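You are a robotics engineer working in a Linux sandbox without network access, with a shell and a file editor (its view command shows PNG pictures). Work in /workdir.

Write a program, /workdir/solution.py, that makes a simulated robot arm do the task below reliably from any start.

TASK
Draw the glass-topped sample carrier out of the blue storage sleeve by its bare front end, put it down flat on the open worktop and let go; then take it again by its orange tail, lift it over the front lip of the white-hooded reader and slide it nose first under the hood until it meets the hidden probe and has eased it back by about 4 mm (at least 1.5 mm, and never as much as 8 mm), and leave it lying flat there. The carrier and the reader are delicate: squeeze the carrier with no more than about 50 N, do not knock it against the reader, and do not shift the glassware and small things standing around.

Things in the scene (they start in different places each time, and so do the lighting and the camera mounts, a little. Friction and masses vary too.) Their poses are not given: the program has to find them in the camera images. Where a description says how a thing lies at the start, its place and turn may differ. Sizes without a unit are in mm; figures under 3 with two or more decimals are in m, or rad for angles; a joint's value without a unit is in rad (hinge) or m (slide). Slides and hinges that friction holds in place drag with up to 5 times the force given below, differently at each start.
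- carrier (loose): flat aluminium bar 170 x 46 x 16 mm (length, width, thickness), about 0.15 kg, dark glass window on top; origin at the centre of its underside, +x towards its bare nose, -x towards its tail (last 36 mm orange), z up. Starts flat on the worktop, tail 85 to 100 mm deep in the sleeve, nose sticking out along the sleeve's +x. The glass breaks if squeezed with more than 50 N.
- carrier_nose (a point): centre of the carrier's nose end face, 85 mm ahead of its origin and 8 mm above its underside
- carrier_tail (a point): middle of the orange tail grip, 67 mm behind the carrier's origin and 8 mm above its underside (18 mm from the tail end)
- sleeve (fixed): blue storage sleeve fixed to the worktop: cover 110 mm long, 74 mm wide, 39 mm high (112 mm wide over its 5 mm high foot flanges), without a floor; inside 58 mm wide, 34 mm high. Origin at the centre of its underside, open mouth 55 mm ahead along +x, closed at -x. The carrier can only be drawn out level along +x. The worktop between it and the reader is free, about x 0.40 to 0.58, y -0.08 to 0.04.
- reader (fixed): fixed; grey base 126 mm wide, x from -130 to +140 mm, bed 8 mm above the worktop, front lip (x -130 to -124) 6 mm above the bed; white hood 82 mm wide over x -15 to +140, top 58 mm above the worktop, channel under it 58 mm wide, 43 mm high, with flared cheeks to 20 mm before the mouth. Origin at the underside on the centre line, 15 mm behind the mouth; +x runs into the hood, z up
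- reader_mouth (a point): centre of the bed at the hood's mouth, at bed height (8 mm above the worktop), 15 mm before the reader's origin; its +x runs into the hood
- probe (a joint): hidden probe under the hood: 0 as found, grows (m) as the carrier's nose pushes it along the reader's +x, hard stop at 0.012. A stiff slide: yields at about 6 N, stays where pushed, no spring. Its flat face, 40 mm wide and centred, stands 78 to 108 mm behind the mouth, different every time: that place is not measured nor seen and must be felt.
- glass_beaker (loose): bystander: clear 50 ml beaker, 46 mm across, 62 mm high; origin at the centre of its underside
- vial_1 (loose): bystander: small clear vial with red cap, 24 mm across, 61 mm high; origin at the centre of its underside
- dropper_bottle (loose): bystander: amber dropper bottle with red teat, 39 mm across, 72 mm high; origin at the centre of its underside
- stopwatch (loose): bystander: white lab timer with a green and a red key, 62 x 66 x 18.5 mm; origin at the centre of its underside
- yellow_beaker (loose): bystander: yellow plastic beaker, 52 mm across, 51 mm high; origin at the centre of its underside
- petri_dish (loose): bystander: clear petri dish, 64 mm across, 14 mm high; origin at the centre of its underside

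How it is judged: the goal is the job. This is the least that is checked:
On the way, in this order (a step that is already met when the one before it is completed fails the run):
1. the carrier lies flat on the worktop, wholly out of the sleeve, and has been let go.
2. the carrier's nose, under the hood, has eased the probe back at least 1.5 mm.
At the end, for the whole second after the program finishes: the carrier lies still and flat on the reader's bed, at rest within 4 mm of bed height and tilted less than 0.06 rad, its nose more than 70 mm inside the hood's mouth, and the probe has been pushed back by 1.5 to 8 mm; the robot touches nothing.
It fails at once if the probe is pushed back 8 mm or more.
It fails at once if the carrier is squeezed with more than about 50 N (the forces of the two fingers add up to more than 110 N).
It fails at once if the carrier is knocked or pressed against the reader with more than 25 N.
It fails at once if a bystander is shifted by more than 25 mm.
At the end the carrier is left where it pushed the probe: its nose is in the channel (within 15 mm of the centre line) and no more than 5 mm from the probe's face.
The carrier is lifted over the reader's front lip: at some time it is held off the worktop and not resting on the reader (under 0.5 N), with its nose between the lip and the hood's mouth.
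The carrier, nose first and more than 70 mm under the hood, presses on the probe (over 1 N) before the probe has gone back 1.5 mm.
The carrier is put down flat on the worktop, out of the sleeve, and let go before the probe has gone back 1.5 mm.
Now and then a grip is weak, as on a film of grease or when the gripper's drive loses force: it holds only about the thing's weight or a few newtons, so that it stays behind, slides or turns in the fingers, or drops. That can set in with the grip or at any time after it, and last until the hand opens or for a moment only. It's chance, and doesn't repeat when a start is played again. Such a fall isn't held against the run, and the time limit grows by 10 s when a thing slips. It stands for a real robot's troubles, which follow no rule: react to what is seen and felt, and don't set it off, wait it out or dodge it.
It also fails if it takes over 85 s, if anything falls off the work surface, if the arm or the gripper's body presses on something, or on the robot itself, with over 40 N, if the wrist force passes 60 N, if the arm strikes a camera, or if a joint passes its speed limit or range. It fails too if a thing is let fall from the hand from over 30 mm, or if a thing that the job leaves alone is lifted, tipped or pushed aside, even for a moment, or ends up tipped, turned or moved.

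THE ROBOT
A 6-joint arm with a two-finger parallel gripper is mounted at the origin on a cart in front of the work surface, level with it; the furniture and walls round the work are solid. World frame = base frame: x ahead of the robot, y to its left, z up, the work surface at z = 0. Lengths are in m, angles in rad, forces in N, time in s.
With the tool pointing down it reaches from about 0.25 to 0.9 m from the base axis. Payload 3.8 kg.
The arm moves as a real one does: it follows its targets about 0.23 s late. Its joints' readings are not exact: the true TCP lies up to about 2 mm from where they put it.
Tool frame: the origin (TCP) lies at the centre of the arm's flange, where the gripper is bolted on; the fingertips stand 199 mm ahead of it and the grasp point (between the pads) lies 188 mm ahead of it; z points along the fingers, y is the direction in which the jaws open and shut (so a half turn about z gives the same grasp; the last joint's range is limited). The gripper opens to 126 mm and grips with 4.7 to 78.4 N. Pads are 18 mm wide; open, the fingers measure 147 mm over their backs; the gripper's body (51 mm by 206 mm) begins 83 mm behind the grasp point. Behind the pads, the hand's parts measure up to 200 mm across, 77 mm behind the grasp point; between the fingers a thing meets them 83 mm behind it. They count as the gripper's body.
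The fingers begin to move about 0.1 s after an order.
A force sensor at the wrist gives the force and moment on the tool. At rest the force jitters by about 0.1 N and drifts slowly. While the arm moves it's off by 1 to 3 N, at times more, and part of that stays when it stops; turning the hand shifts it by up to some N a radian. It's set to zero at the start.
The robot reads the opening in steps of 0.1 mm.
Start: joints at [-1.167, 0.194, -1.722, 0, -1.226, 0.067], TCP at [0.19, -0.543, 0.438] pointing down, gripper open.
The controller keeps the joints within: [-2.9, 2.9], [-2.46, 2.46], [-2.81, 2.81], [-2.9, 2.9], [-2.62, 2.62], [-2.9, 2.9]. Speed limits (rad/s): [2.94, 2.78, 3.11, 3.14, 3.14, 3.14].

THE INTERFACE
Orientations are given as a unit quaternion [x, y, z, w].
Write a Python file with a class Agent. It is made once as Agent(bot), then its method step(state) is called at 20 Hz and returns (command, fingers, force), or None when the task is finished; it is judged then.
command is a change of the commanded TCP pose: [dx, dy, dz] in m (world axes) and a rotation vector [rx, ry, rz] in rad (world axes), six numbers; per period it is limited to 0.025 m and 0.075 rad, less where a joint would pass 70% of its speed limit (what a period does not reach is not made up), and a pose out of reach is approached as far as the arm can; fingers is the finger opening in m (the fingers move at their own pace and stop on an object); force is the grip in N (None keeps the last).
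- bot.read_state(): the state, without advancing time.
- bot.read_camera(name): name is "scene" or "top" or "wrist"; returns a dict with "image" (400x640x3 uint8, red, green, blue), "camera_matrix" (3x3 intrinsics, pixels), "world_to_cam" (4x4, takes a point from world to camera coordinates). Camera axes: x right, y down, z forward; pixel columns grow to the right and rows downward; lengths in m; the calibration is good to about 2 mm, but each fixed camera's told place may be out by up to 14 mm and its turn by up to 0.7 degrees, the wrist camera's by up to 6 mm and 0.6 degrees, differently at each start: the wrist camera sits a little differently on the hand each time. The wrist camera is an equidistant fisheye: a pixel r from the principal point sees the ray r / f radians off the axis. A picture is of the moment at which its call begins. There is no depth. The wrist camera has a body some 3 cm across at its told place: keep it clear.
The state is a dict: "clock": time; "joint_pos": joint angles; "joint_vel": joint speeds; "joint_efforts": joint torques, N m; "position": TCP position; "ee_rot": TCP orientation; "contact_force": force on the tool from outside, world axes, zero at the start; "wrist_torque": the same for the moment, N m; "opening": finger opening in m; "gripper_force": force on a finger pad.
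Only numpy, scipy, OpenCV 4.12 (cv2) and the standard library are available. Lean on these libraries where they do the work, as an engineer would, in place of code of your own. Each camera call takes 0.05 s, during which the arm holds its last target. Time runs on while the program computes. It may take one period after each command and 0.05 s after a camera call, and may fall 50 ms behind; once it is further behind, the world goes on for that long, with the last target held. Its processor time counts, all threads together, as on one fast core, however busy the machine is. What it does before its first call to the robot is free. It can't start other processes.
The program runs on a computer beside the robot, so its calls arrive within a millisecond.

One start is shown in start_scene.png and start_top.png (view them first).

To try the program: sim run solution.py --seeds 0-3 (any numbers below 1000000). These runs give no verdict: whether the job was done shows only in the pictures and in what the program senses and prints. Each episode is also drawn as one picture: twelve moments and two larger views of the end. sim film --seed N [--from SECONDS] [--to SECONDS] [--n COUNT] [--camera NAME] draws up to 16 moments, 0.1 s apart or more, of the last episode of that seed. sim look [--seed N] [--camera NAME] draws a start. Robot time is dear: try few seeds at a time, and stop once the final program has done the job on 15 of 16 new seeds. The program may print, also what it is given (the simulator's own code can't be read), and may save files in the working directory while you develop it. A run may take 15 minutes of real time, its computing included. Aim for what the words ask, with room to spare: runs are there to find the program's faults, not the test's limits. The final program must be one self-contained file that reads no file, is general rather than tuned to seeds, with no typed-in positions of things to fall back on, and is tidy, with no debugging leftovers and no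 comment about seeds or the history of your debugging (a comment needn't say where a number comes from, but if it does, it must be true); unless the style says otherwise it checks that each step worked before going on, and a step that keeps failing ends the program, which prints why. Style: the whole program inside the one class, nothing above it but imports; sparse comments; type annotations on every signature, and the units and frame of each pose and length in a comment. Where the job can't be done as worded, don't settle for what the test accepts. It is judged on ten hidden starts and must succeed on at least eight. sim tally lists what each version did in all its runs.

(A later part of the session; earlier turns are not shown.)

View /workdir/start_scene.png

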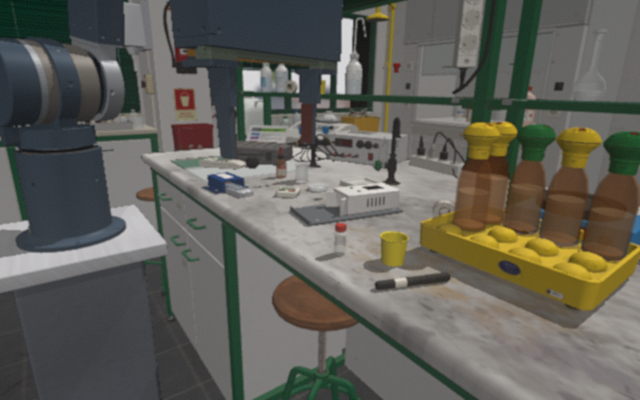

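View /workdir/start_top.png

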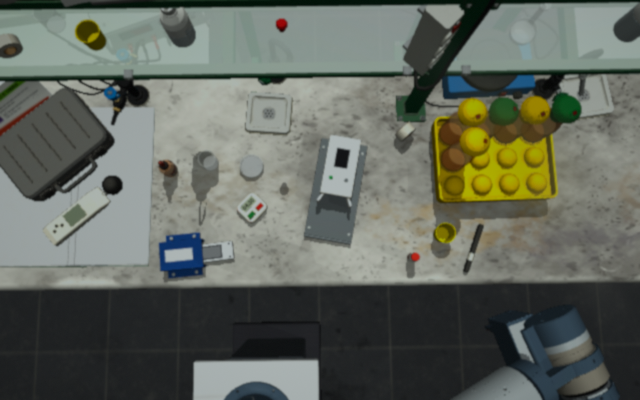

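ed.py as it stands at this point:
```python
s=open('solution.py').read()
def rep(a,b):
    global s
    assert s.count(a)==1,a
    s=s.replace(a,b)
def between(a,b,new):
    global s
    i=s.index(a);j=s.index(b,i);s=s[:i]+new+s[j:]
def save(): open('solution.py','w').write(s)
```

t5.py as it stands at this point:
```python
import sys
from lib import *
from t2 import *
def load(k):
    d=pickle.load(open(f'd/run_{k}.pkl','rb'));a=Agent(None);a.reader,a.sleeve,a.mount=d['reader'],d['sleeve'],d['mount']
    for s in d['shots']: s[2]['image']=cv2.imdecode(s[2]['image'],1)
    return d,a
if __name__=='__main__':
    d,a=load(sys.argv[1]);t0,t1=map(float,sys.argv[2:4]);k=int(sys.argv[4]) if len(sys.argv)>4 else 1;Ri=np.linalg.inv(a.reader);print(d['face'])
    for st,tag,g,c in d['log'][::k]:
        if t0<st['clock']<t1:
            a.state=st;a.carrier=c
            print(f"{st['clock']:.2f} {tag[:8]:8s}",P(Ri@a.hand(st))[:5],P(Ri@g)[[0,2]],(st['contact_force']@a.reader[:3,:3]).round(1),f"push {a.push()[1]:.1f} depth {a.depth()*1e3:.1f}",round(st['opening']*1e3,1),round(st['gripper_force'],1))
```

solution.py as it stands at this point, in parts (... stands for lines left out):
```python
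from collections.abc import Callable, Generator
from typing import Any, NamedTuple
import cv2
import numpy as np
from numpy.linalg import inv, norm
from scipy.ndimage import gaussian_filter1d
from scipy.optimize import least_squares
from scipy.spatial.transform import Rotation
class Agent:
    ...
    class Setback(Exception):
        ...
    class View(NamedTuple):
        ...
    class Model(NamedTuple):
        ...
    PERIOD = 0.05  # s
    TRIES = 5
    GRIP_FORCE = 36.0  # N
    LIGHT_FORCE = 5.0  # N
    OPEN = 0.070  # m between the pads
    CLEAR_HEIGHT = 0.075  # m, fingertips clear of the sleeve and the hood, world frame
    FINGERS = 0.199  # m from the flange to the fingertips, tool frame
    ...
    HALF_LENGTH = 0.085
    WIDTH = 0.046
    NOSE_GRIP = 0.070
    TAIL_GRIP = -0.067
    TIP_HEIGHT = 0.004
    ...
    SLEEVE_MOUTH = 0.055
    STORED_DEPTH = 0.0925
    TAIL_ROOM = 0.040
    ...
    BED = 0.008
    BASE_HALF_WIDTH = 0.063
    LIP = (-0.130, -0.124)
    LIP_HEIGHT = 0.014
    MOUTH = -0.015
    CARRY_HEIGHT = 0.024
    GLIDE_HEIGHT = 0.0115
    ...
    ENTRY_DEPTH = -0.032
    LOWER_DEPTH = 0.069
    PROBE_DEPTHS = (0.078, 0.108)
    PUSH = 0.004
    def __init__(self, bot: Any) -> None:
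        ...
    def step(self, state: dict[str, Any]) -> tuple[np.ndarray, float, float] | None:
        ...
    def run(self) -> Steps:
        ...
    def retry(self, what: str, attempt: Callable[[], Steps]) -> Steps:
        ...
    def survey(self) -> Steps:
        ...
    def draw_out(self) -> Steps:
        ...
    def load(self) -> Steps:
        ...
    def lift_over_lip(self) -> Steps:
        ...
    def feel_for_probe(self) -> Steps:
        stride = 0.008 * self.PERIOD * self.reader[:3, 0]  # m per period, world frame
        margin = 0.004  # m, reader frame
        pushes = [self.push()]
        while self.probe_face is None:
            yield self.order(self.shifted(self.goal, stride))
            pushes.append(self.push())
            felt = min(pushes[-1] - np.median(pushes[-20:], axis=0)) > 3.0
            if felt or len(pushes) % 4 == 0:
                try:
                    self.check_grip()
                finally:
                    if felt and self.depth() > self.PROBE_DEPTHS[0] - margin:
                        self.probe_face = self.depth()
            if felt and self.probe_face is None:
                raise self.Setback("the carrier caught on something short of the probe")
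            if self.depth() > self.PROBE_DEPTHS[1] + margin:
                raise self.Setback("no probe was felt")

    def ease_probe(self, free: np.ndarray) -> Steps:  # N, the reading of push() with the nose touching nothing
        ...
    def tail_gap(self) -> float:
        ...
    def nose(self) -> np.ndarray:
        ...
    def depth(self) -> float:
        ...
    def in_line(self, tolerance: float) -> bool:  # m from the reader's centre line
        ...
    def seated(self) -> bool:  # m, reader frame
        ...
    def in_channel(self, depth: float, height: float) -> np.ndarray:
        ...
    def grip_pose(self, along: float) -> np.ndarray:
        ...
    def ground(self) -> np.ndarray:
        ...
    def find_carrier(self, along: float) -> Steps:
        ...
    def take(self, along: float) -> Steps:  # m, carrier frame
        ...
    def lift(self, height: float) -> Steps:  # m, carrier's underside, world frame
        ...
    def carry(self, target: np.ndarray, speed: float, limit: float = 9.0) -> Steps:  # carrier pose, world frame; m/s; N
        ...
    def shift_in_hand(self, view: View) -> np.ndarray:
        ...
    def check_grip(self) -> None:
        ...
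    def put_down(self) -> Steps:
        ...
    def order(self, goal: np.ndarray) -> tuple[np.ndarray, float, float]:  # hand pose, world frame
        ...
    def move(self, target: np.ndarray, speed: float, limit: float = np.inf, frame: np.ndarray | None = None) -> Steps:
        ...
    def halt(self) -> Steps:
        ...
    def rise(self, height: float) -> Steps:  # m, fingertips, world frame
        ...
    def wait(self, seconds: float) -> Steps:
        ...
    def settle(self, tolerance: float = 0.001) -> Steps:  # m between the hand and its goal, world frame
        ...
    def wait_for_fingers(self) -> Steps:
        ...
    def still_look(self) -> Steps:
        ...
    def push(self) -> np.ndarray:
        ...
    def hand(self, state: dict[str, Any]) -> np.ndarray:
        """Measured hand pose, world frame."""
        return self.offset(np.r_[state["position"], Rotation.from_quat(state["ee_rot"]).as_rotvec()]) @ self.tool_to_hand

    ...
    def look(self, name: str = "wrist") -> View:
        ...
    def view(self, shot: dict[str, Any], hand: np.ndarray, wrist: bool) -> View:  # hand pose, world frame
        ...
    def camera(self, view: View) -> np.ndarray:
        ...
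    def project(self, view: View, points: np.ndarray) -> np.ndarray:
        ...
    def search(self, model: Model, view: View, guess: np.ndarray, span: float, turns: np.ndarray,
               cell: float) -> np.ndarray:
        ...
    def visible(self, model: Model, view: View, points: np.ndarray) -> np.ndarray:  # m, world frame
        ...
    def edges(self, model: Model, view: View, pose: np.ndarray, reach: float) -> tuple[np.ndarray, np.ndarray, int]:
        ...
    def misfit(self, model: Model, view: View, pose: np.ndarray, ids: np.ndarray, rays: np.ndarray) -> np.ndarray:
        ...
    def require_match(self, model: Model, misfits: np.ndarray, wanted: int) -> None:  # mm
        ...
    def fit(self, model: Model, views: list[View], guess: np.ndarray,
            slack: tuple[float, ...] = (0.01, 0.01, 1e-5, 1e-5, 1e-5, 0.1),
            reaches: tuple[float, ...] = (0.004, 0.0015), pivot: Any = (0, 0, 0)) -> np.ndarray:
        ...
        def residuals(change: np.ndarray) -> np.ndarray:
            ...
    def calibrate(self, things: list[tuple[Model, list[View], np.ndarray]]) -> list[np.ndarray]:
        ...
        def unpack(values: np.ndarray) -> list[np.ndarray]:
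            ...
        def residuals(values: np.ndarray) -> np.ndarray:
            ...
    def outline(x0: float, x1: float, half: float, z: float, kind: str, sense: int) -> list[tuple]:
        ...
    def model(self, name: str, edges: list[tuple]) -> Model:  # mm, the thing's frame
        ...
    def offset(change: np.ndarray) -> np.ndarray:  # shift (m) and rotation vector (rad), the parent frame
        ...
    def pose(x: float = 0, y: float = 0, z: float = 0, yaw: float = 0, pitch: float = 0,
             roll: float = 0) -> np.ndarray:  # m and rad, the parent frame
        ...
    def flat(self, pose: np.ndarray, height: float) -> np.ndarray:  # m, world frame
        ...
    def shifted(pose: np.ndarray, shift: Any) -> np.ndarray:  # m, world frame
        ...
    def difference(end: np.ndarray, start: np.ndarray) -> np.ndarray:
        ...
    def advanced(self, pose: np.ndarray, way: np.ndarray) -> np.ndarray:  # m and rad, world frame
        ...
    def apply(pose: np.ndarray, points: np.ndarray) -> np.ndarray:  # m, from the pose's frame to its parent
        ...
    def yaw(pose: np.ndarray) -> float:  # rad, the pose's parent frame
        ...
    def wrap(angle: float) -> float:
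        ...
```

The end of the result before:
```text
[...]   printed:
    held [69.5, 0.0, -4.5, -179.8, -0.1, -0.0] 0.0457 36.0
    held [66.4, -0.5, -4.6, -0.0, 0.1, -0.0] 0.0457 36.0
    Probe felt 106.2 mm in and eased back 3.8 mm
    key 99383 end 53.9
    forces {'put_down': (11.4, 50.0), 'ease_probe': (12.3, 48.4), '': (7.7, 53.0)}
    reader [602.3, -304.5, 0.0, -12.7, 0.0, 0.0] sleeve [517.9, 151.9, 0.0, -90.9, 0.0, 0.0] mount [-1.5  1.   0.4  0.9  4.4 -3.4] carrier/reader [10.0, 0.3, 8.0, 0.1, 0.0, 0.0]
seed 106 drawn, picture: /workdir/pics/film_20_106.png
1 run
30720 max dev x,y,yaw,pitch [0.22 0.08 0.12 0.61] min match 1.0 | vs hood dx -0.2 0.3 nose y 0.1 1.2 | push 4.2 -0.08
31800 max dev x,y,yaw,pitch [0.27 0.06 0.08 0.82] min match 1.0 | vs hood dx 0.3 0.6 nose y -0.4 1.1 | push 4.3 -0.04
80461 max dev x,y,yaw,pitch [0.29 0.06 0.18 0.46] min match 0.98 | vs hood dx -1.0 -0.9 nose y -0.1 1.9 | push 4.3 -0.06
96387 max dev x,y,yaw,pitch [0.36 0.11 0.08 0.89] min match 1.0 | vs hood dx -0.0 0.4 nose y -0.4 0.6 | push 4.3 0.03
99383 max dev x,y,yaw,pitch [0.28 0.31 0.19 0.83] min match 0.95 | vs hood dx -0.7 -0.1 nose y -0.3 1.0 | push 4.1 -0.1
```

```bash
cd /workdir; python3 - <<'E'
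from ed import *
rep("margin = 0.004  # m, reader frame","margin = 0.006  # m, reader frame")
rep('''        return self.offset(np.r_[state["position"], Rotation.from_quat(state["ee_rot"]).as_rotvec()]) @ self.tool_to_hand
''','''        tool = self.offset(np.r_[state["position"], Rotation.from_quat(state["ee_rot"]).as_rotvec()])  # world frame
        return tool @ self.tool_to_hand
''')
save()
E
awk 'length>120{print FNR}' solution.py; sed -n '335,$p' solution.py; sim run solution.py --seeds 200-207
```

```text
        yield from self.carry(self.shifted(self.goal @ self.held, [0, 0, max(rise, 0.002)]), 0.04, limit=20.0)
        yield from self.settle(0.0015)

    def carry(self, target: np.ndarray, speed: float, limit: float = 9.0) -> Steps:  # carrier pose, world frame; m/s; N
        if (yield from self.move(target, speed, limit, self.held)):
            raise self.Setback("the carrier met something")
        self.carrier = self.goal @ self.held

    def shift_in_hand(self, view: View) -> np.ndarray:
        """Updates the carrier's pose and returns its change since the grip: m and rad, carrier frame."""
        self.carrier = expected = view.hand @ self.held  # world frame
        pitch_shows = self.held[0, 0] > 0 and self.depth() < 0.01
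        slack = (0.005, 0.001, 1e-5, 1e-5, 0.1 if pitch_shows else 1e-5, 0.02)  # m and rad, carrier frame
        self.carrier = self.fit(self.carrier_model, [view], expected, slack, (0.003, 0.0015), inv(self.held)[:3, 3])
        moved = inv(expected) @ self.carrier
        return np.r_[moved[:3, 3], Rotation.from_matrix(moved[:3, :3]).as_rotvec()]

    def check_grip(self) -> None:
        shift = self.shift_in_hand(self.look())
        if self.state["opening"] < self.WIDTH - 0.004:
            raise self.Setback("the carrier left the fingers")
        if norm(shift[:2]) > 0.0015 or shift[4] - self.held_pitch > 0.035:  # m and rad, carrier frame
            raise self.Setback("the carrier slipped in the fingers")

    def put_down(self) -> Steps:
        """Lowers the carrier in a light grip, so that it slides in the pads rather than being pressed, and lets go."""
        self.held = None
        self.force = self.LIGHT_FORCE
        yield from self.wait(0.3)
        drop = max(0.0, self.goal[2, 3] - self.TIP_HEIGHT - self.ground().max())  # m, world frame
        if not (yield from self.move(self.shifted(self.goal, [0, 0, -drop]), 0.015, limit=5.0)):
            yield from self.settle()
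        self.opening = self.OPEN
        yield from self.wait_for_fingers()
        if self.state["opening"] < self.OPEN - 0.008:
            raise self.Setback("the fingers did not open")

    # Motion

    def order(self, goal: np.ndarray) -> tuple[np.ndarray, float, float]:  # hand pose, world frame
        command = self.difference(goal @ inv(self.tool_to_hand), self.goal @ inv(self.tool_to_hand))
        self.goal = goal
        return command, self.opening, self.force

    def move(self, target: np.ndarray, speed: float, limit: float = np.inf, frame: np.ndarray | None = None) -> Steps:
        """Takes a frame fixed in the hand to a world pose at speed (m/s). True if a force over limit (N) stopped it."""
        frame = np.eye(4) if frame is None else frame
        start = self.goal @ frame  # world frame
        way = self.difference(target, start)
        wrist = self.wrap(self.yaw(self.goal) - np.arctan2(self.goal[1, 3], self.goal[0, 3]))
        if abs(wrist + way[5]) > np.pi:  # turn the other way round, to keep the last joint in range
            way[3:] *= 1 - 2 * np.pi / norm(way[3:])
        duration = max(norm(way[:3]) / speed, norm(way[3:]) / (1.3 if self.held is None else 0.7), self.PERIOD)
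        shares = np.convolve(np.ones(int(np.ceil(duration / self.PERIOD))), np.hanning(9)[1:-1])
        shares = np.cumsum(shares) / shares.sum()
        if np.isfinite(limit) and self.held is None:  # keep watch while the arm catches up
            shares = np.r_[shares, np.ones(4)]
        rest = self.state["contact_force"]
        for count, share in enumerate(shares):
            yield self.order(self.advanced(start, share * way) @ inv(frame))
            if norm(self.state["contact_force"] - rest) > limit:
                yield from self.halt()
                return True
            rest = rest + 0.03 * (self.state["contact_force"] - rest)
            if self.held is not None and count % 4 == 3:
                self.check_grip()
        return False

    def halt(self) -> Steps:
        """Takes the goal back to where the hand is, in as few periods as the controller allows."""
        way = self.difference(self.hand(self.state), self.goal)
        periods = 1 + int(max(norm(way[:3]) / 0.018, norm(way[3:]) / 0.06))
        for _ in range(periods):
            yield self.order(self.advanced(self.goal, way / periods))

    def rise(self, height: float) -> Steps:  # m, fingertips, world frame
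        if self.goal[2, 3] < height:
            yield from self.move(self.shifted(self.goal, [0, 0, height - self.goal[2, 3]]), 0.12)

    def wait(self, seconds: float) -> Steps:
        for _ in range(round(seconds / self.PERIOD)):
            yield self.order(self.goal)

    def settle(self, tolerance: float = 0.001) -> Steps:  # m between the hand and its goal, world frame
        for count in range(16):
            yield self.order(self.goal)
            if self.held is not None and count % 4 == 3:
                self.check_grip()
            if count >= 3 and norm((self.hand(self.state) - self.goal)[:3, 3]) < tolerance:
                break
        if self.held is not None:
            self.check_grip()

    def wait_for_fingers(self) -> Steps:
        yield from self.wait(0.25)
        for _ in range(30):
            before = self.state["opening"]
            yield from self.wait(0.1)
            if abs(self.state["opening"] - before) < 0.0003:
                return

    def still_look(self) -> Steps:
        yield from self.wait(0.45)
        view = self.look()
        if norm(view.hand[:3, 3] - self.goal[:3, 3]) > 0.004:  # m, world frame: the arm fell short of its orders
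            self.goal = view.hand
        return view

    def push(self) -> np.ndarray:
        """The hand's push along the reader's x, N, told twice: by the wrist's force and by its moment."""
        return np.array([-self.state["contact_force"] @ self.reader[:3, 0],
                         self.state["wrist_torque"] @ self.reader[:3, 1] / (self.FINGERS - self.TIP_HEIGHT)])

    def hand(self, state: dict[str, Any]) -> np.ndarray:
        """Measured hand pose, world frame."""
        tool = self.offset(np.r_[state["position"], Rotation.from_quat(state["ee_rot"]).as_rotvec()])  # world frame
        return tool @ self.tool_to_hand

    # Vision

    def look(self, name: str = "wrist") -> View:
        self.state = self.bot.read_state()
        return self.view(self.bot.read_camera(name), self.hand(self.state), name == "wrist")

    def view(self, shot: dict[str, Any], hand: np.ndarray, wrist: bool) -> View:  # hand pose, world frame
        image = shot["image"].astype(np.float32)
        grey = cv2.cvtColor(image, cv2.COLOR_RGB2GRAY)
        layers = {"light": grey, "line": grey, "blue": image[..., 2] - image[..., 0]}
        return self.View(layers, shot["camera_matrix"], inv(shot["world_to_cam"]), hand, wrist)

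    def camera(self, view: View) -> np.ndarray:
        """Corrected camera pose, world frame."""
        return view.camera @ self.offset(self.mount) if view.wrist else view.camera

    def project(self, view: View, points: np.ndarray) -> np.ndarray:
        """Pixels of points given in m, camera frame."""
        radius = np.hypot(points[..., 0], points[..., 1]) + 1e-12
        scale = np.arctan2(radius, points[..., 2]) / radius if view.wrist else 1 / points[..., 2]
        return (points[..., :2] * scale[..., None] * np.diag(view.matrix)[:2] + view.matrix[:2, 2]).astype(np.float32)

    def search(self, model: Model, view: View, guess: np.ndarray, span: float, turns: np.ndarray,
               cell: float) -> np.ndarray:
        """Best world pose of a model's edges within span (m) of a guessed world pose, on a grid of cell (m)."""
        radius = int(norm(model.points[:, :2], axis=1).max() / cell) + 3
        half = int(span / cell)
        ticks = np.arange(-half - radius, half + radius + 1) * cell  # m, frame of the guess
        plane = np.stack([*np.meshgrid(ticks, ticks), np.full((len(ticks),) * 2, model.points[:, 2].mean())], -1)
        pixels = self.project(view, self.apply(inv(self.camera(view)) @ guess, plane))
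        shows = self.visible(model, view, self.apply(guess, plane))
        fields = {}
        for kind in set(model.kinds):
            layer = cv2.remap(view.layers[kind], pixels, None, cv2.INTER_LINEAR, borderMode=cv2.BORDER_REPLICATE)
            if kind == "line":
                dark = cv2.morphologyEx(layer, cv2.MORPH_BLACKHAT, np.ones((5, 5), np.uint8))
                # below zero where no line is, so that a line that should show and doesn't counts against a pose
                fields[kind] = (np.tanh((4 * dark / (dark + layer + 1)) ** 2) - 0.35) * shows
            else:
                slope = np.dstack([cv2.Sobel(layer, -1, *d, scale=1 / 8) for d in ((1, 0), (0, 1))])
                fields[kind] = slope / (norm(slope, axis=2, keepdims=True) + 10) * shows[..., None]
        best, found = -np.inf, guess
        for turn in turns:
            spin = self.pose(yaw=turn)
            cols, rows = (np.round(self.apply(spin, model.points)[:, :2] / cell).astype(int) + radius).T
            normals = self.apply(spin, model.normals)[:, :2]
            score = 0
            for kind, field in fields.items():
                mine = model.kinds == kind
                template = np.zeros((2 * radius + 1,) * 2 + field.shape[2:], np.float32)
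                template[rows[mine], cols[mine]] = 1 if kind == "line" else normals[mine]
                score = score + cv2.matchTemplate(field, cv2.GaussianBlur(template, (3, 3), 0), cv2.TM_CCORR)
            _, peak, _, place = cv2.minMaxLoc(score)
            if peak > best:
                best, found = peak, guess @ self.pose(*(np.array(place) - half) * cell, yaw=turn)
        return found

    def visible(self, model: Model, view: View, points: np.ndarray) -> np.ndarray:  # m, world frame
        """Which points on a model lie in the picture, hidden by neither the gripper, the sleeve nor the hood."""
        camera = self.camera(view)  # world frame
        pixels = self.project(view, self.apply(inv(camera), points))
        shows = np.all((pixels > 8) & (pixels < (632, 290 if view.wrist else 392)), axis=-1)
        if model is self.carrier_model:
            # roofs as (x from, x to, half width, height), m, each in its thing's frame
            for frame, (x0, x1, half, height) in ((self.sleeve, (-0.06, 0.058, 0.04, 0.039)),
                                                  (self.reader, (-0.019, 0.14, 0.044, 0.058))):
                local, eye = self.apply(inv(frame), points), (inv(frame) @ camera)[:3, 3]
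                crossing = local + (eye - local) * (height - local[..., 2:]) / (eye[2] - local[..., 2:])
                shows &= ~((crossing[..., 0] > x0) & (crossing[..., 0] < x1) & (abs(crossing[..., 1]) < half))
        return shows

    def edges(self, model: Model, view: View, pose: np.ndarray, reach: float) -> tuple[np.ndarray, np.ndarray, int]:
        """Looks for each edge sample within reach (m) of where the world pose puts it.

        Returns the indices of those found, their rays in the camera frame and the number looked for.
        """
        spacing = 0.0003  # m between the samples across an edge, model frame
        margin = 8
        offsets = np.arange(-round(reach / spacing) - margin, round(reach / spacing) + margin + 1) * spacing
        to_camera = inv(self.camera(view)) @ pose  # model pose, camera frame
        wanted = np.flatnonzero(self.visible(model, view, self.apply(pose, model.points)))
        found, places = [np.zeros(0, int)], [np.zeros((0, 3))]
        for kind in set(model.kinds[wanted]):
            ids = wanted[model.kinds[wanted] == kind]
            across = model.points[ids, None] + offsets[:, None] * model.normals[ids, None]
            profile = cv2.remap(view.layers[kind], self.project(view, self.apply(to_camera, across)), None,
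                                cv2.INTER_LINEAR)
            if kind == "line":
                response = 20 * gaussian_filter1d(profile - profile.mean(1, keepdims=True), 2.2, order=2)
            else:
                response = 8 * gaussian_filter1d(profile, 2.0, order=1)
            peak = response[:, margin:-margin].argmax(1) + margin
            left, top, right = (response[np.arange(len(ids)), peak + k] for k in (-1, 0, 1))
            good = (top > 14) & (top > left) & (top > right)
            place = offsets[peak[good]] + spacing * 0.5 * (left - right)[good] / (left + right - 2 * top)[good]
            found.append(ids[good])
            places.append(model.points[ids[good]] + place[:, None] * model.normals[ids[good]])
        return np.concatenate(found), self.apply(to_camera, np.concatenate(places)), len(wanted)

    def misfit(self, model: Model, view: View, pose: np.ndarray, ids: np.ndarray, rays: np.ndarray) -> np.ndarray:
        """Distances (mm, model frame) of found edges from those of the model at a world pose."""
        camera = inv(pose) @ self.camera(view)  # model frame
        rays = rays @ camera[:3, :3].T
        points = model.points[ids] - camera[:3, 3]
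        return 1e3 * np.sum((rays * (points[:, 2:] / rays[:, 2:]) - points) * model.normals[ids], axis=1)

    def require_match(self, model: Model, misfits: np.ndarray, wanted: int) -> None:  # mm
        if np.sum(abs(misfits) < 1.0) < max(12, 0.7 * wanted):
            raise self.Setback(f"the {model.name} is not seen where it should be")

    def fit(self, model: Model, views: list[View], guess: np.ndarray,
            slack: tuple[float, ...] = (0.01, 0.01, 1e-5, 1e-5, 1e-5, 0.1),
            reaches: tuple[float, ...] = (0.004, 0.0015), pivot: Any = (0, 0, 0)) -> np.ndarray:
        """Refines a world pose. slack (m, rad) is how far it may be out, about pivot (m), in the model's frame."""
        centre = self.pose(*pivot)
        before, after = guess @ centre, inv(centre)

        def residuals(change: np.ndarray) -> np.ndarray:
            pose = before @ self.offset(change * slack) @ after
            return np.concatenate([self.misfit(model, view, pose, ids, rays)
                                   for view, (ids, rays, _) in zip(views, found)] + [0.5 * change])

        change, pose = np.zeros(6), guess
        for reach in reaches:
            found = [self.edges(model, view, pose, reach) for view in views]
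            result = least_squares(residuals, change, loss="soft_l1", f_scale=0.3, max_nfev=8, ftol=1e-3)
            change = result.x
            pose = before @ self.offset(change * slack) @ after
        self.require_match(model, result.fun[:-6], sum(wanted for _, _, wanted in found))
        return pose

    def calibrate(self, things: list[tuple[Model, list[View], np.ndarray]]) -> list[np.ndarray]:
        """Fits the wrist camera's mount and the world poses of things standing on the worktop to all their views."""
        spread = np.repeat([0.004, 0.007], 3)  # m and rad, camera frame
        found = []
        for index, (model, views, guess) in enumerate(things):
            for view in views:
                pose = self.search(model, view, guess, 0.025, np.array([-0.03, 0, 0.03]), 0.0015)
                pose = self.fit(model, [view], pose, (0.01, 0.01, 0.005, 0.01, 0.01, 0.1))
                found.append((index, model, view, *self.edges(model, view, pose, 0.0015)))

        def unpack(values: np.ndarray) -> list[np.ndarray]:
            self.mount = values[:6] * spread
            return [guess @ self.pose(x, y, yaw=yaw)
                    for (_, _, guess), (x, y, yaw) in zip(things, values[6:].reshape(-1, 3) * 0.01)]

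        def residuals(values: np.ndarray) -> np.ndarray:
            poses = unpack(values)
            return np.concatenate([self.misfit(model, view, poses[index], ids, rays)
                                   for index, model, view, ids, rays, _ in found] + [2 * values[:6]])

        result = least_squares(residuals, np.zeros(6 + 3 * len(things)), ftol=1e-4)
        if np.median(abs(result.fun)) > 0.8:
            self.mount = np.zeros(6)
            raise self.Setback("the wrist pictures do not agree with one another")
        return unpack(result.x)

    # Geometry

    @staticmethod
    def outline(x0: float, x1: float, half: float, z: float, kind: str, sense: int) -> list[tuple]:
        """Edges of a rectangle (mm, the thing's frame); sense is 1 if kind is stronger inside it, -1 if outside."""
        corners = np.array([[x0, -half, z], [x1, -half, z], [x1, half, z], [x0, half, z]], float)
        return [(*(a, b)[::sense], kind) for a, b in zip(corners, np.roll(corners, -1, axis=0))]

    def model(self, name: str, edges: list[tuple]) -> Model:  # mm, the thing's frame
        samples = []
        for a, b, kind in edges:
            length = norm(b - a)
            for distance in np.linspace(2.5, length - 2.5, round(length / 2.5) - 1):
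                along = (b - a) / length
                samples.append(((a + distance * along) / 1e3, np.cross([0, 0, 1], along), kind))
        return self.Model(name, *map(np.array, zip(*samples)))

    @staticmethod
    def offset(change: np.ndarray) -> np.ndarray:  # shift (m) and rotation vector (rad), the parent frame
        pose = np.eye(4)
        pose[:3, :3], pose[:3, 3] = cv2.Rodrigues(change[3:])[0], change[:3]
        return pose

    @staticmethod
    def pose(x: float = 0, y: float = 0, z: float = 0, yaw: float = 0, pitch: float = 0,
             roll: float = 0) -> np.ndarray:  # m and rad, the parent frame
        pose = np.eye(4)
        pose[:3, :3], pose[:3, 3] = Rotation.from_euler("ZYX", [yaw, pitch, roll]).as_matrix(), (x, y, z)
        return pose

    def flat(self, pose: np.ndarray, height: float) -> np.ndarray:  # m, world frame
        return self.pose(*pose[:2, 3], height, self.yaw(pose))

    @staticmethod
    def shifted(pose: np.ndarray, shift: Any) -> np.ndarray:  # m, world frame
        pose = pose.copy()
        pose[:3, 3] += shift
        return pose

    @staticmethod
    def difference(end: np.ndarray, start: np.ndarray) -> np.ndarray:
        """Shift (m) and rotation vector (rad) between two world poses, world axes."""
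        return np.r_[end[:3, 3] - start[:3, 3], Rotation.from_matrix(end[:3, :3] @ start[:3, :3].T).as_rotvec()]

    def advanced(self, pose: np.ndarray, way: np.ndarray) -> np.ndarray:  # m and rad, world frame
        pose = self.shifted(pose, way[:3])
        pose[:3, :3] = Rotation.from_rotvec(way[3:]).as_matrix() @ pose[:3, :3]
        return pose

    @staticmethod
    def apply(pose: np.ndarray, points: np.ndarray) -> np.ndarray:  # m, from the pose's frame to its parent
        return points @ pose[:3, :3].T + pose[:3, 3]

    @staticmethod
    def yaw(pose: np.ndarray) -> float:  # rad, the pose's parent frame
        return np.arctan2(pose[1, 0], pose[0, 0])

    @staticmethod
    def wrap(angle: float) -> float:
        return (angle + np.pi) % (2 * np.pi) - np.pi
seed 200: ran (49.27 s, 1.32 s of it while the program computed)
  peaks (forces smoothed over 0.04 s; joint_speed as a share of its limit): {'wrist_N': 12.18, 'joint_speed': 0.45}
  printed:
    Probe felt 78.2 mm in and eased back 4.1 mm
seed 201: ran (50.75 s, 1.45 s of it while the program computed)
  peaks (forces smoothed over 0.04 s; joint_speed as a share of its limit): {'wrist_N': 12.15, 'joint_speed': 0.45}
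  printed:
    Probe felt 80.9 mm in and eased back 4.0 mm
seed 202: ran (51.87 s, 1.47 s of it while the program computed)
  peaks (forces smoothed over 0.04 s; joint_speed as a share of its limit): {'wrist_N': 10.21, 'joint_speed': 0.45}
  printed:
    Probe felt 92.3 mm in and eased back 4.0 mm
seed 203: ran (62.51 s, 1.81 s of it while the program computed)
  peaks (forces smoothed over 0.04 s; joint_speed as a share of its limit): {'wrist_N': 12.08, 'joint_speed': 0.45}
  printed:
    18.1 s: failed to draw the carrier out: the carrier slipped in the fingers
    Probe felt 98.3 mm in and eased back 3.2 mm
seed 204: ran (50.5 s, 1.25 s of it while the program computed)
  peaks (forces smoothed over 0.04 s; joint_speed as a share of its limit): {'wrist_N': 12.33, 'joint_speed': 0.45}
  printed:
    Probe felt 79.3 mm in and eased back 3.8 mm
seed 205: ran (63.05 s, 1.55 s of it while the program computed)
  peaks (forces smoothed over 0.04 s; joint_speed as a share of its limit): {'wrist_N': 12.12, 'joint_speed': 0.44}
  printed:
    34.6 s: failed to load the reader: the carrier slipped in the fingers
    Probe felt 91.0 mm in and eased back 3.9 mm
seed 206: ran (52.56 s, 1.31 s of it while the program computed)
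  peaks (forces smoothed over 0.04 s; joint_speed as a share of its limit): {'wrist_N': 12.16, 'joint_speed': 0.45}
  printed:
    Probe felt 103.9 mm in and eased back 3.9 mm
seed 207: ran (52.13 s, 1.57 s of it while the program computed)
  peaks (forces smoothed over 0.04 s; joint_speed as a share of its limit): {'wrist_N': 12.09, 'joint_speed': 0.45}
  printed:
    Probe felt 95.0 mm in and eased back 4.0 mm
seed 200 drawn, picture: /workdir/pics/film_28_200.png
seed 201 drawn, picture: /workdir/pics/film_28_201.png
seed 202 drawn, picture: /workdir/pics/film_28_202.png
seed 203 drawn, picture: /workdir/pics/film_28_203.png
seed 204 drawn, picture: /workdir/pics/film_28_204.png
seed 205 drawn, picture: /workdir/pics/film_28_205.png
seed 206 drawn, picture: /workdir/pics/film_28_206.png
seed 207 drawn, picture: /workdir/pics/film_28_207.png
8 run
```

```bash
cd /workdir; sim run solution.py --seeds 208-215 | grep -v drawn; python3 -c "
import cv2,numpy as np,glob
ims=[]
for s in range(200,216):
    im=cv2.imread(sorted(glob.glob(f'pics/film_*_{s}.png'))[-1])[675:]
    t=np.hstack([im[:300,200:400],cv2.resize(im[100:400,700:1200],(400,240))[:, :][np.r_[0:240,[239]*60]]]);cv2.putText(t,str(s),(3,20),0,.7,(0,0,255),2);ims.append(t)
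for j in (0,1): cv2.imwrite(f'm{j}.png',np.vstack([np.hstack(ims[i:i+2]) for i in range(8*j,8*j+8,2)]))"
```

View /workdir/m0.png

View /workdir/m1.png

```text
seed 208: ran (59.72 s, 1.67 s of it while the program computed)
  peaks (forces smoothed over 0.04 s; joint_speed as a share of its limit): {'wrist_N': 12.27, 'joint_speed': 0.45}
  printed:
    15.6 s: failed to draw the carrier out: the carrier slipped in the fingers
    Probe felt 78.3 mm in and eased back 4.0 mm
seed 209: ran (61.08 s, 1.52 s of it while the program computed)
  peaks (forces smoothed over 0.04 s; joint_speed as a share of its limit): {'wrist_N': 12.27, 'joint_speed': 0.45}
  printed:
    30.9 s: failed to load the reader: the carrier slipped in the fingers
    Probe felt 78.3 mm in and eased back 4.1 mm
seed 210: ran (54.08 s, 1.32 s of it while the program computed)
  peaks (forces smoothed over 0.04 s; joint_speed as a share of its limit): {'wrist_N': 12.16, 'joint_speed': 0.45}
  printed:
    Probe felt 103.8 mm in and eased back 3.7 mm
seed 211: ran (52.46 s, 1.31 s of it while the program computed)
  peaks (forces smoothed over 0.04 s; joint_speed as a share of its limit): {'wrist_N': 11.2, 'joint_speed': 0.45}
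  printed:
    Probe felt 92.5 mm in and eased back 3.9 mm
seed 212: ran (52.16 s, 1.46 s of it while the program computed)
  peaks (forces smoothed over 0.04 s; joint_speed as a share of its limit): {'wrist_N': 12.18, 'joint_speed': 0.45}
  printed:
    Probe felt 94.3 mm in and eased back 4.0 mm
seed 213: ran (53.12 s, 1.27 s of it while the program computed)
  peaks (forces smoothed over 0.04 s; joint_speed as a share of its limit): {'wrist_N': 12.2, 'joint_speed': 0.45}
  printed:
    Probe felt 86.3 mm in and eased back 4.0 mm
seed 214: ran (53.61 s, 1.31 s of it while the program computed)
  peaks (forces smoothed over 0.04 s; joint_speed as a share of its limit): {'wrist_N': 12.07, 'joint_speed': 0.45}
  printed:
    Probe felt 103.7 mm in and eased back 4.1 mm
seed 215: ran (51.76 s, 1.36 s of it while the program computed)
  peaks (forces smoothed over 0.04 s; joint_speed as a share of its limit): {'wrist_N': 12.22, 'joint_speed': 0.45}
  printed:
    Probe felt 83.2 mm in and eased back 3.8 mm
8 run
```

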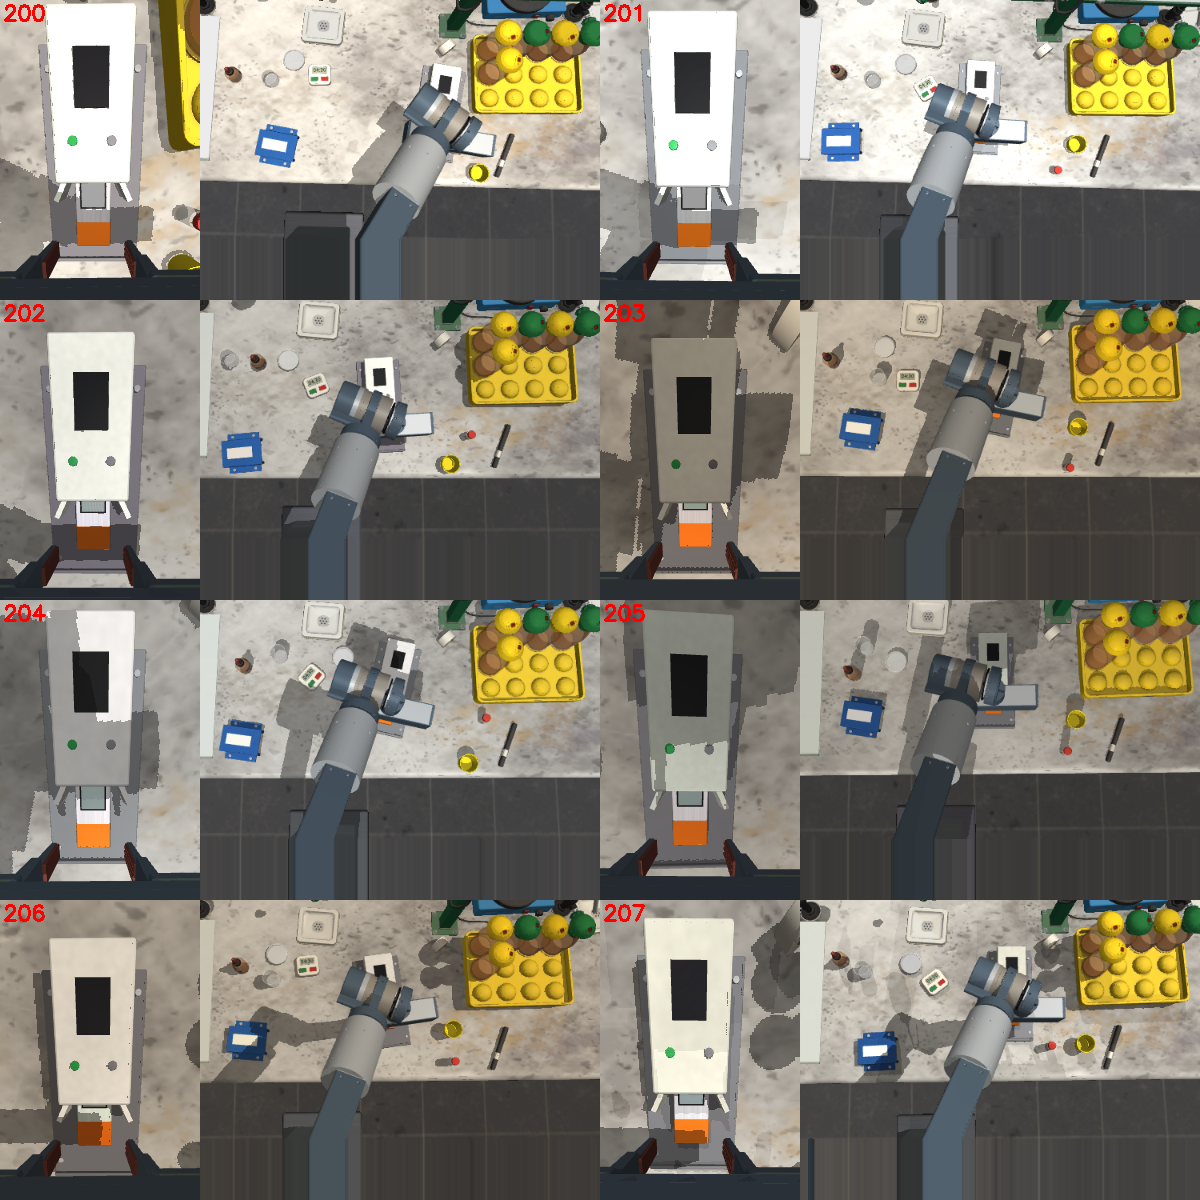

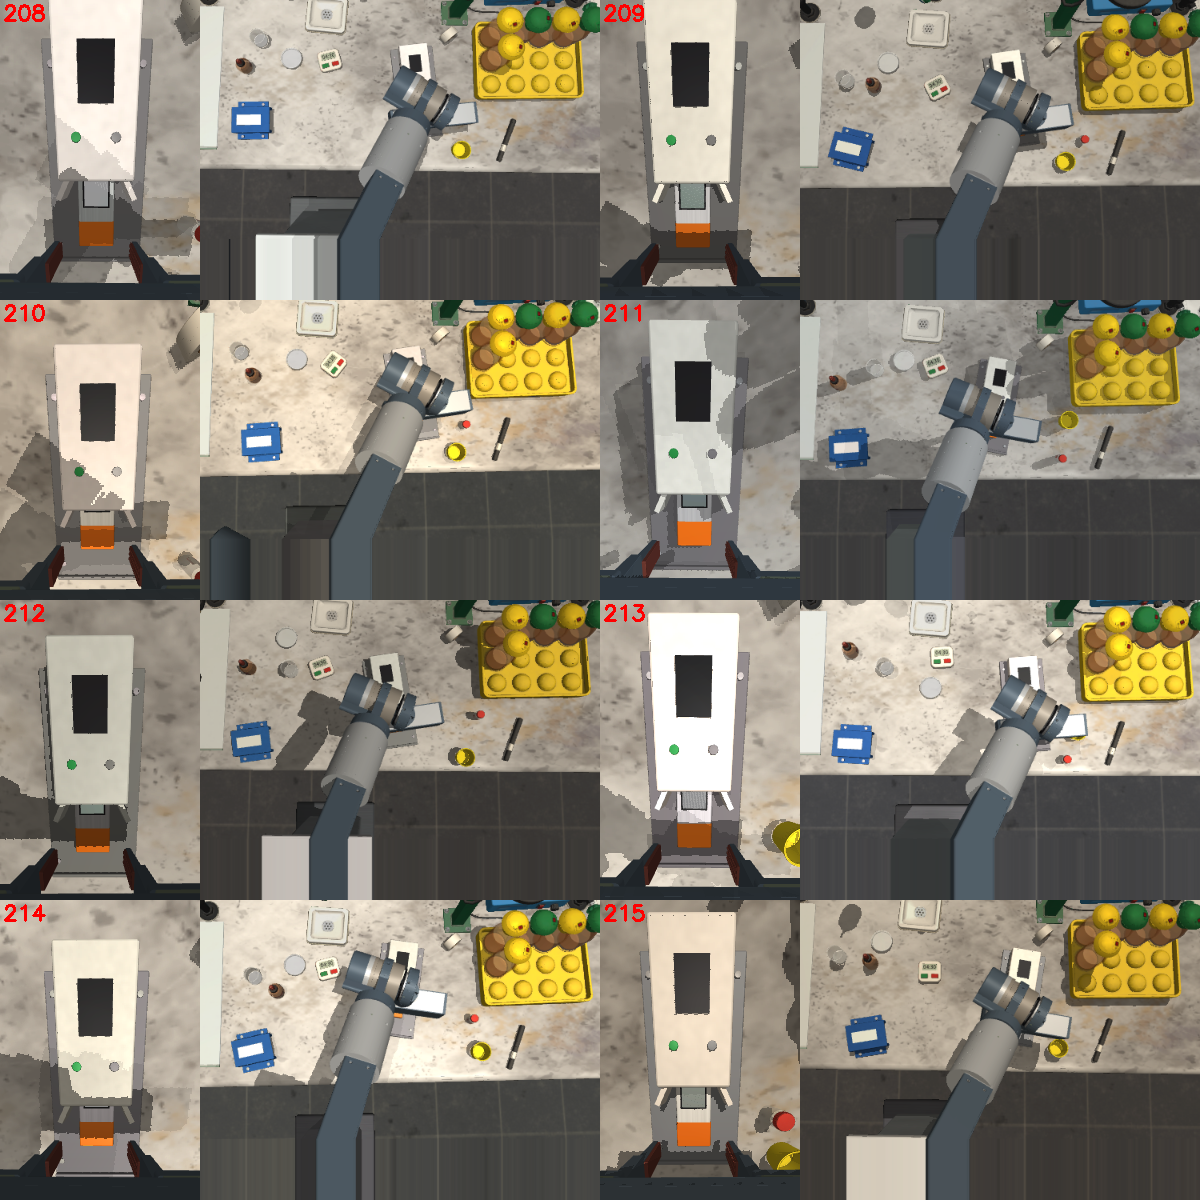

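```bash
cd /workdir; python3 t5.py 31800 40.3 44.6 1 | cut -c1-150; sim tally | tail -25
```

```text
0.07828318904191965
40.33 load     [-96.47  -0.16  21.66   0.15  -0.14] [-97.58  16.54] [-0.1  2.2 -1.8] push 0.7 depth 69.0 45.7 36.0
40.38 load     [-96.2   -0.25  21.03   0.15  -0.17] [-97.58  16.18] [-0.3  2.2 -2. ] push 0.7 depth 70.5 45.7 36.0
40.48 load     [-95.77  -0.38  19.7    0.15  -0.22] [-97.58  16.03] [-0.   2.2 -2.1] push 0.6 depth 70.5 45.7 36.0
40.53 load     [-95.63  -0.43  19.09   0.15  -0.22] [-97.58  15.99] [-0.1  2.2 -1.9] push 0.7 depth 70.5 45.7 36.0
40.58 load     [-95.54  -0.44  18.6    0.16  -0.23] [-97.58  15.99] [-0.   2.1 -1.9] push 0.7 depth 69.0 45.7 36.0
40.63 load     [-95.5   -0.46  18.2    0.15  -0.24] [-97.58  15.99] [ 0.1  1.8 -1.7] push 0.5 depth 69.0 45.7 36.0
40.68 load     [-95.92  -0.34  17.7    0.15  -0.21] [-97.58  15.99] [ 0.1  1.8 -2.1] push 0.6 depth 69.0 45.7 36.0
40.73 load     [-96.48  -0.15  17.24   0.15  -0.17] [-97.58  15.99] [-0.   1.9 -2.1] push 0.7 depth 69.0 45.7 36.0
40.78 load     [-96.93  -0.01  16.89   0.15  -0.13] [-97.58  15.99] [-0.2  2.1 -2.2] push 0.8 depth 69.7 45.7 36.0
40.88 feel_for [-97.3    0.12  16.6    0.15  -0.11] [-97.18  15.99] [-0.1  2.2 -1.9] push 0.8 depth 69.3 45.7 36.0
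40.98 feel_for [-97.32   0.11  16.54   0.15  -0.12] [-96.78  15.99] [-0.1  2.  -1.8] push 0.6 depth 69.3 45.7 36.0
41.03 feel_for [-97.33   0.12  16.53   0.15  -0.12] [-96.38  15.99] [-0.1  2.  -1.9] push 0.7 depth 69.3 45.7 36.0
41.08 feel_for [-97.35   0.14  16.49   0.15  -0.11] [-95.98  15.99] [-0.1  1.9 -1.7] push 0.6 depth 69.3 45.7 36.0
41.18 feel_for [-97.51   0.19  16.21   0.15  -0.08] [-95.58  15.99] [ 0.2  2.1 -1.9] push 0.7 depth 69.3 45.7 36.0
41.23 feel_for [-97.64   0.22  15.99   0.15  -0.05] [-95.18  15.99] [-0.1  1.9 -1.8] push 0.7 depth 69.3 45.7 36.0
41.28 feel_for [-97.75   0.28  15.78   0.12  -0.03] [-94.78  15.99] [-0.2  1.7 -1.8] push 0.8 depth 69.3 45.7 36.0
41.33 feel_for [-97.81   0.53  15.54   0.14  -0.  ] [-94.38  15.99] [-0.2  2.  -1.9] push 0.7 depth 68.8 45.7 36.0
41.43 feel_for [-97.91   1.04  15.04   0.17   0.05] [-93.98  15.99] [-0.1  2.  -1.8] push 0.7 depth 68.8 45.7 36.0
41.48 feel_for [-98.02   1.24  14.78   0.18   0.08] [-93.58  15.99] [ 0.1  2.1 -1.8] push 0.7 depth 68.8 45.7 36.0
41.53 feel_for [-97.95   1.32  14.63   0.18   0.1 ] [-93.18  15.99] [-0.4  2.1 -2.2] push 0.9 depth 68.8 45.7 36.0
41.58 feel_for [-97.29   1.17  14.78   0.17   0.06] [-92.78  15.99] [-0.2  2.  -2. ] push 0.8 depth 69.3 45.7 36.0
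41.68 feel_for [-94.99   0.6   15.53   0.17  -0.08] [-92.38  15.99] [ 0.2  1.9 -2. ] push 0.6 depth 69.3 45.7 36.0
41.73 feel_for [-93.98   0.35  15.85   0.17  -0.14] [-91.98  15.99] [ 0.1  2.  -1.9] push 0.6 depth 69.3 45.7 36.0
41.78 feel_for [-93.24   0.18  16.04   0.16  -0.18] [-91.58  15.99] [ 0.2  1.8 -2.1] push 0.7 depth 69.3 45.7 36.0
41.83 feel_for [-92.68   0.08  16.15   0.16  -0.21] [-91.18  15.99] [-0.   1.9 -2.1] push 0.7 depth 74.0 45.7 36.0
41.93 feel_for [-91.81   0.    16.18   0.16  -0.24] [-90.78  15.99] [ 0.1  2.  -2.2] push 0.8 depth 74.0 45.7 36.0
41.98 feel_for [-91.36  -0.05  16.2    0.16  -0.25] [-90.38  15.99] [ 0.1  2.  -2.1] push 0.7 depth 74.0 45.7 36.0
42.03 feel_for [-90.94  -0.08  16.22   0.16  -0.27] [-89.98  15.99] [ 0.   2.  -2.1] push 0.7 depth 74.0 45.7 36.0
42.08 feel_for [-90.74  -0.05  16.26   0.15  -0.25] [-89.58  15.99] [ 0.   1.9 -1.9] push 0.6 depth 76.0 45.7 36.0
42.18 feel_for [-90.53   0.09  16.29   0.16  -0.17] [-89.18  15.99] [-0.2  1.9 -2. ] push 0.7 depth 76.0 45.7 36.0
42.23 feel_for [-90.23   0.11  16.31   0.16  -0.16] [-88.78  15.99] [-0.1  2.  -2.1] push 0.7 depth 76.0 45.7 36.0
42.28 feel_for [-89.98   0.12  16.32   0.16  -0.15] [-88.38  15.99] [-0.1  1.9 -2.1] push 0.7 depth 76.0 45.7 36.0
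42.33 feel_for [-89.75   0.14  16.32   0.16  -0.13] [-87.98  15.99] [-0.1  1.9 -2.3] push 0.7 depth 76.9 45.7 36.0
42.43 feel_for [-89.18   0.18  16.32   0.15  -0.12] [-87.58  15.99] [-0.1  1.8 -2.2] push 0.6 depth 76.9 45.7 36.0
42.48 feel_for [-88.84   0.17  16.33   0.16  -0.12] [-87.18  15.99] [-0.1  1.8 -2.3] push 0.7 depth 76.9 45.7 36.0
42.53 feel_for [-88.56   0.18  16.35   0.16  -0.11] [-86.78  15.99] [-0.1  1.8 -2.3] push 0.7 depth 76.9 45.7 36.0
42.58 feel_for [-88.39   0.21  16.32   0.15  -0.09] [-86.38  15.99] [-1.3  1.4 -2.1] push 1.9 depth 78.3 45.7 36.0
42.68 feel_for [-88.34   0.35  16.17   0.14  -0.02] [-85.98  15.99] [-3.   1.2 -2.1] push 3.6 depth 78.3 45.7 36.0
42.73 ease_pro [-88.33   0.43  16.05   0.14   0.01] [-85.58  16.  ] [-4.   1.1 -1.8] push 4.8 depth 78.3 45.7 36.0
42.88 ease_pro [-88.3    0.6   15.78   0.13   0.11] [-85.18  16.02] [-7.1  0.8 -1.4] push 7.8 depth 78.3 45.7 36.0
42.98 ease_pro [-88.3    0.69  15.64   0.13   0.15] [-84.78  16.07] [-7.9  0.7 -1.4] push 8.7 depth 78.3 45.7 36.0
43.08 ease_pro [-88.29   0.74  15.54   0.13   0.19] [-84.38  16.12] [-8.8  0.6 -1.3] push 9.6 depth 78.3 45.7 36.0
43.18 ease_pro [-88.29   0.8   15.46   0.13   0.21] [-83.98  16.19] [-9.8  0.5 -1.2] push 10.6 depth 78.3 45.7 36.0
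43.28 ease_pro [-88.28   0.84  15.37   0.13   0.24] [-83.58  16.26] [-10.8   0.2  -1.1] push 11.6 depth 78.3 45.7 36.0
43.38 ease_pro [-88.28   0.88  15.32   0.13   0.26] [-83.18  16.35] [-11.7   0.2  -0.9] push 12.6 depth 78.2 45.7 36.0
43.48 ease_pro [-88.21   0.89  15.28   0.13   0.26] [-82.78  16.43] [-12.1   0.2  -0.8] push 13.1 depth 78.3 45.7 36.0
43.58 ease_pro [-87.96   0.86  15.34   0.14   0.25] [-82.38  16.51] [-12.2   0.2  -1.1] push 13.1 depth 78.6 45.7 36.0
43.68 ease_pro [-87.68   0.83  15.41   0.15   0.24] [-81.99  16.58] [-12.1   0.3  -1.1] push 13.2 depth 78.8 45.7 36.0
43.78 ease_pro [-87.41   0.8   15.49   0.15   0.22] [-81.59  16.64] [-12.1   0.4  -1.1] push 13.2 depth 79.1 45.7 36.0
43.88 ease_pro [-87.16   0.78  15.56   0.16   0.21] [-81.19  16.7 ] [-12.1   0.5  -1.2] push 13.2 depth 79.4 45.7 36.0
43.98 ease_pro [-86.9    0.76  15.63   0.17   0.19] [-80.79  16.74] [-12.2   0.7  -1.3] push 13.3 depth 79.6 45.7 36.0
44.08 ease_pro [-86.62   0.74  15.69   0.17   0.18] [-80.39  16.78] [-12.2   0.7  -1.5] push 13.3 depth 79.9 45.7 36.0
44.18 ease_pro [-86.35   0.72  15.74   0.18   0.17] [-79.99  16.81] [-12.    0.9  -1.5] push 13.4 depth 80.2 45.7 36.0
44.28 ease_pro [-86.06   0.7   15.79   0.19   0.15] [-79.59  16.83] [-12.1   0.8  -1.7] push 13.4 depth 80.5 45.7 36.0
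44.38 ease_pro [-85.76   0.67  15.83   0.2    0.14] [-79.19  16.85] [-12.2   0.9  -1.6] push 13.4 depth 80.8 45.7 36.0
44.48 ease_pro [-85.46   0.64  15.86   0.2    0.13] [-78.79  16.87] [-12.2   0.9  -1.9] push 13.5 depth 81.1 45.7 36.0
44.58 ease_pro [-85.14   0.62  15.89   0.21   0.12] [-78.39  16.88] [-12.4   1.   -1.8] push 13.5 depth 81.4 45.7 36.0
version 1, p0.py: 1 runs, on seeds 0; peak wrist force 0 N, highest fall 0 mm, largest shift of a thing to be left alone 0 mm
version 2, p1.py: 2 runs, on seeds 0-1; peak wrist force 2 N, highest fall 0 mm, largest shift of a thing to be left alone 0 mm
version 3, dev.py: 1 runs, on seeds 0; peak wrist force 30 N, highest fall 0 mm, largest shift of a thing to be left alone 0 mm
version 4, dev.py: 2 runs, on seeds 0-1; peak wrist force 12 N, highest fall 0 mm, largest shift of a thing to be left alone 0 mm
version 5, dev.py: 1 runs, on seeds 0; peak wrist force 12 N, highest fall 0 mm, largest shift of a thing to be left alone 0 mm
version 6, dev.py: 2 runs, on seeds 0-1; peak wrist force 12 N, highest fall 0 mm, largest shift of a thing to be left alone 0 mm
version 7, dev.py: 4 runs, on seeds 2-5; peak wrist force 12 N, highest fall 0 mm, largest shift of a thing to be left alone 0 mm
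version 8, fa.py: 1 runs, on seeds 2; peak wrist force 26 N, highest fall 1 mm, largest shift of a thing to be left alone 0 mm
version 9, fb.py: 1 runs, on seeds 6; peak wrist force 12 N, highest fall 0 mm, largest shift of a thing to be left alone 0 mm
version 10, dev.py: 5 runs, on seeds 106,110-111,116-117; peak wrist force 12 N, highest fall 0 mm, largest shift of a thing to be left alone 0 mm
version 11, solution.py as it stands: 16 runs, on seeds 200-215; peak wrist force 12 N, highest fall 0 mm, largest shift of a thing to be left alone 0 mm
```

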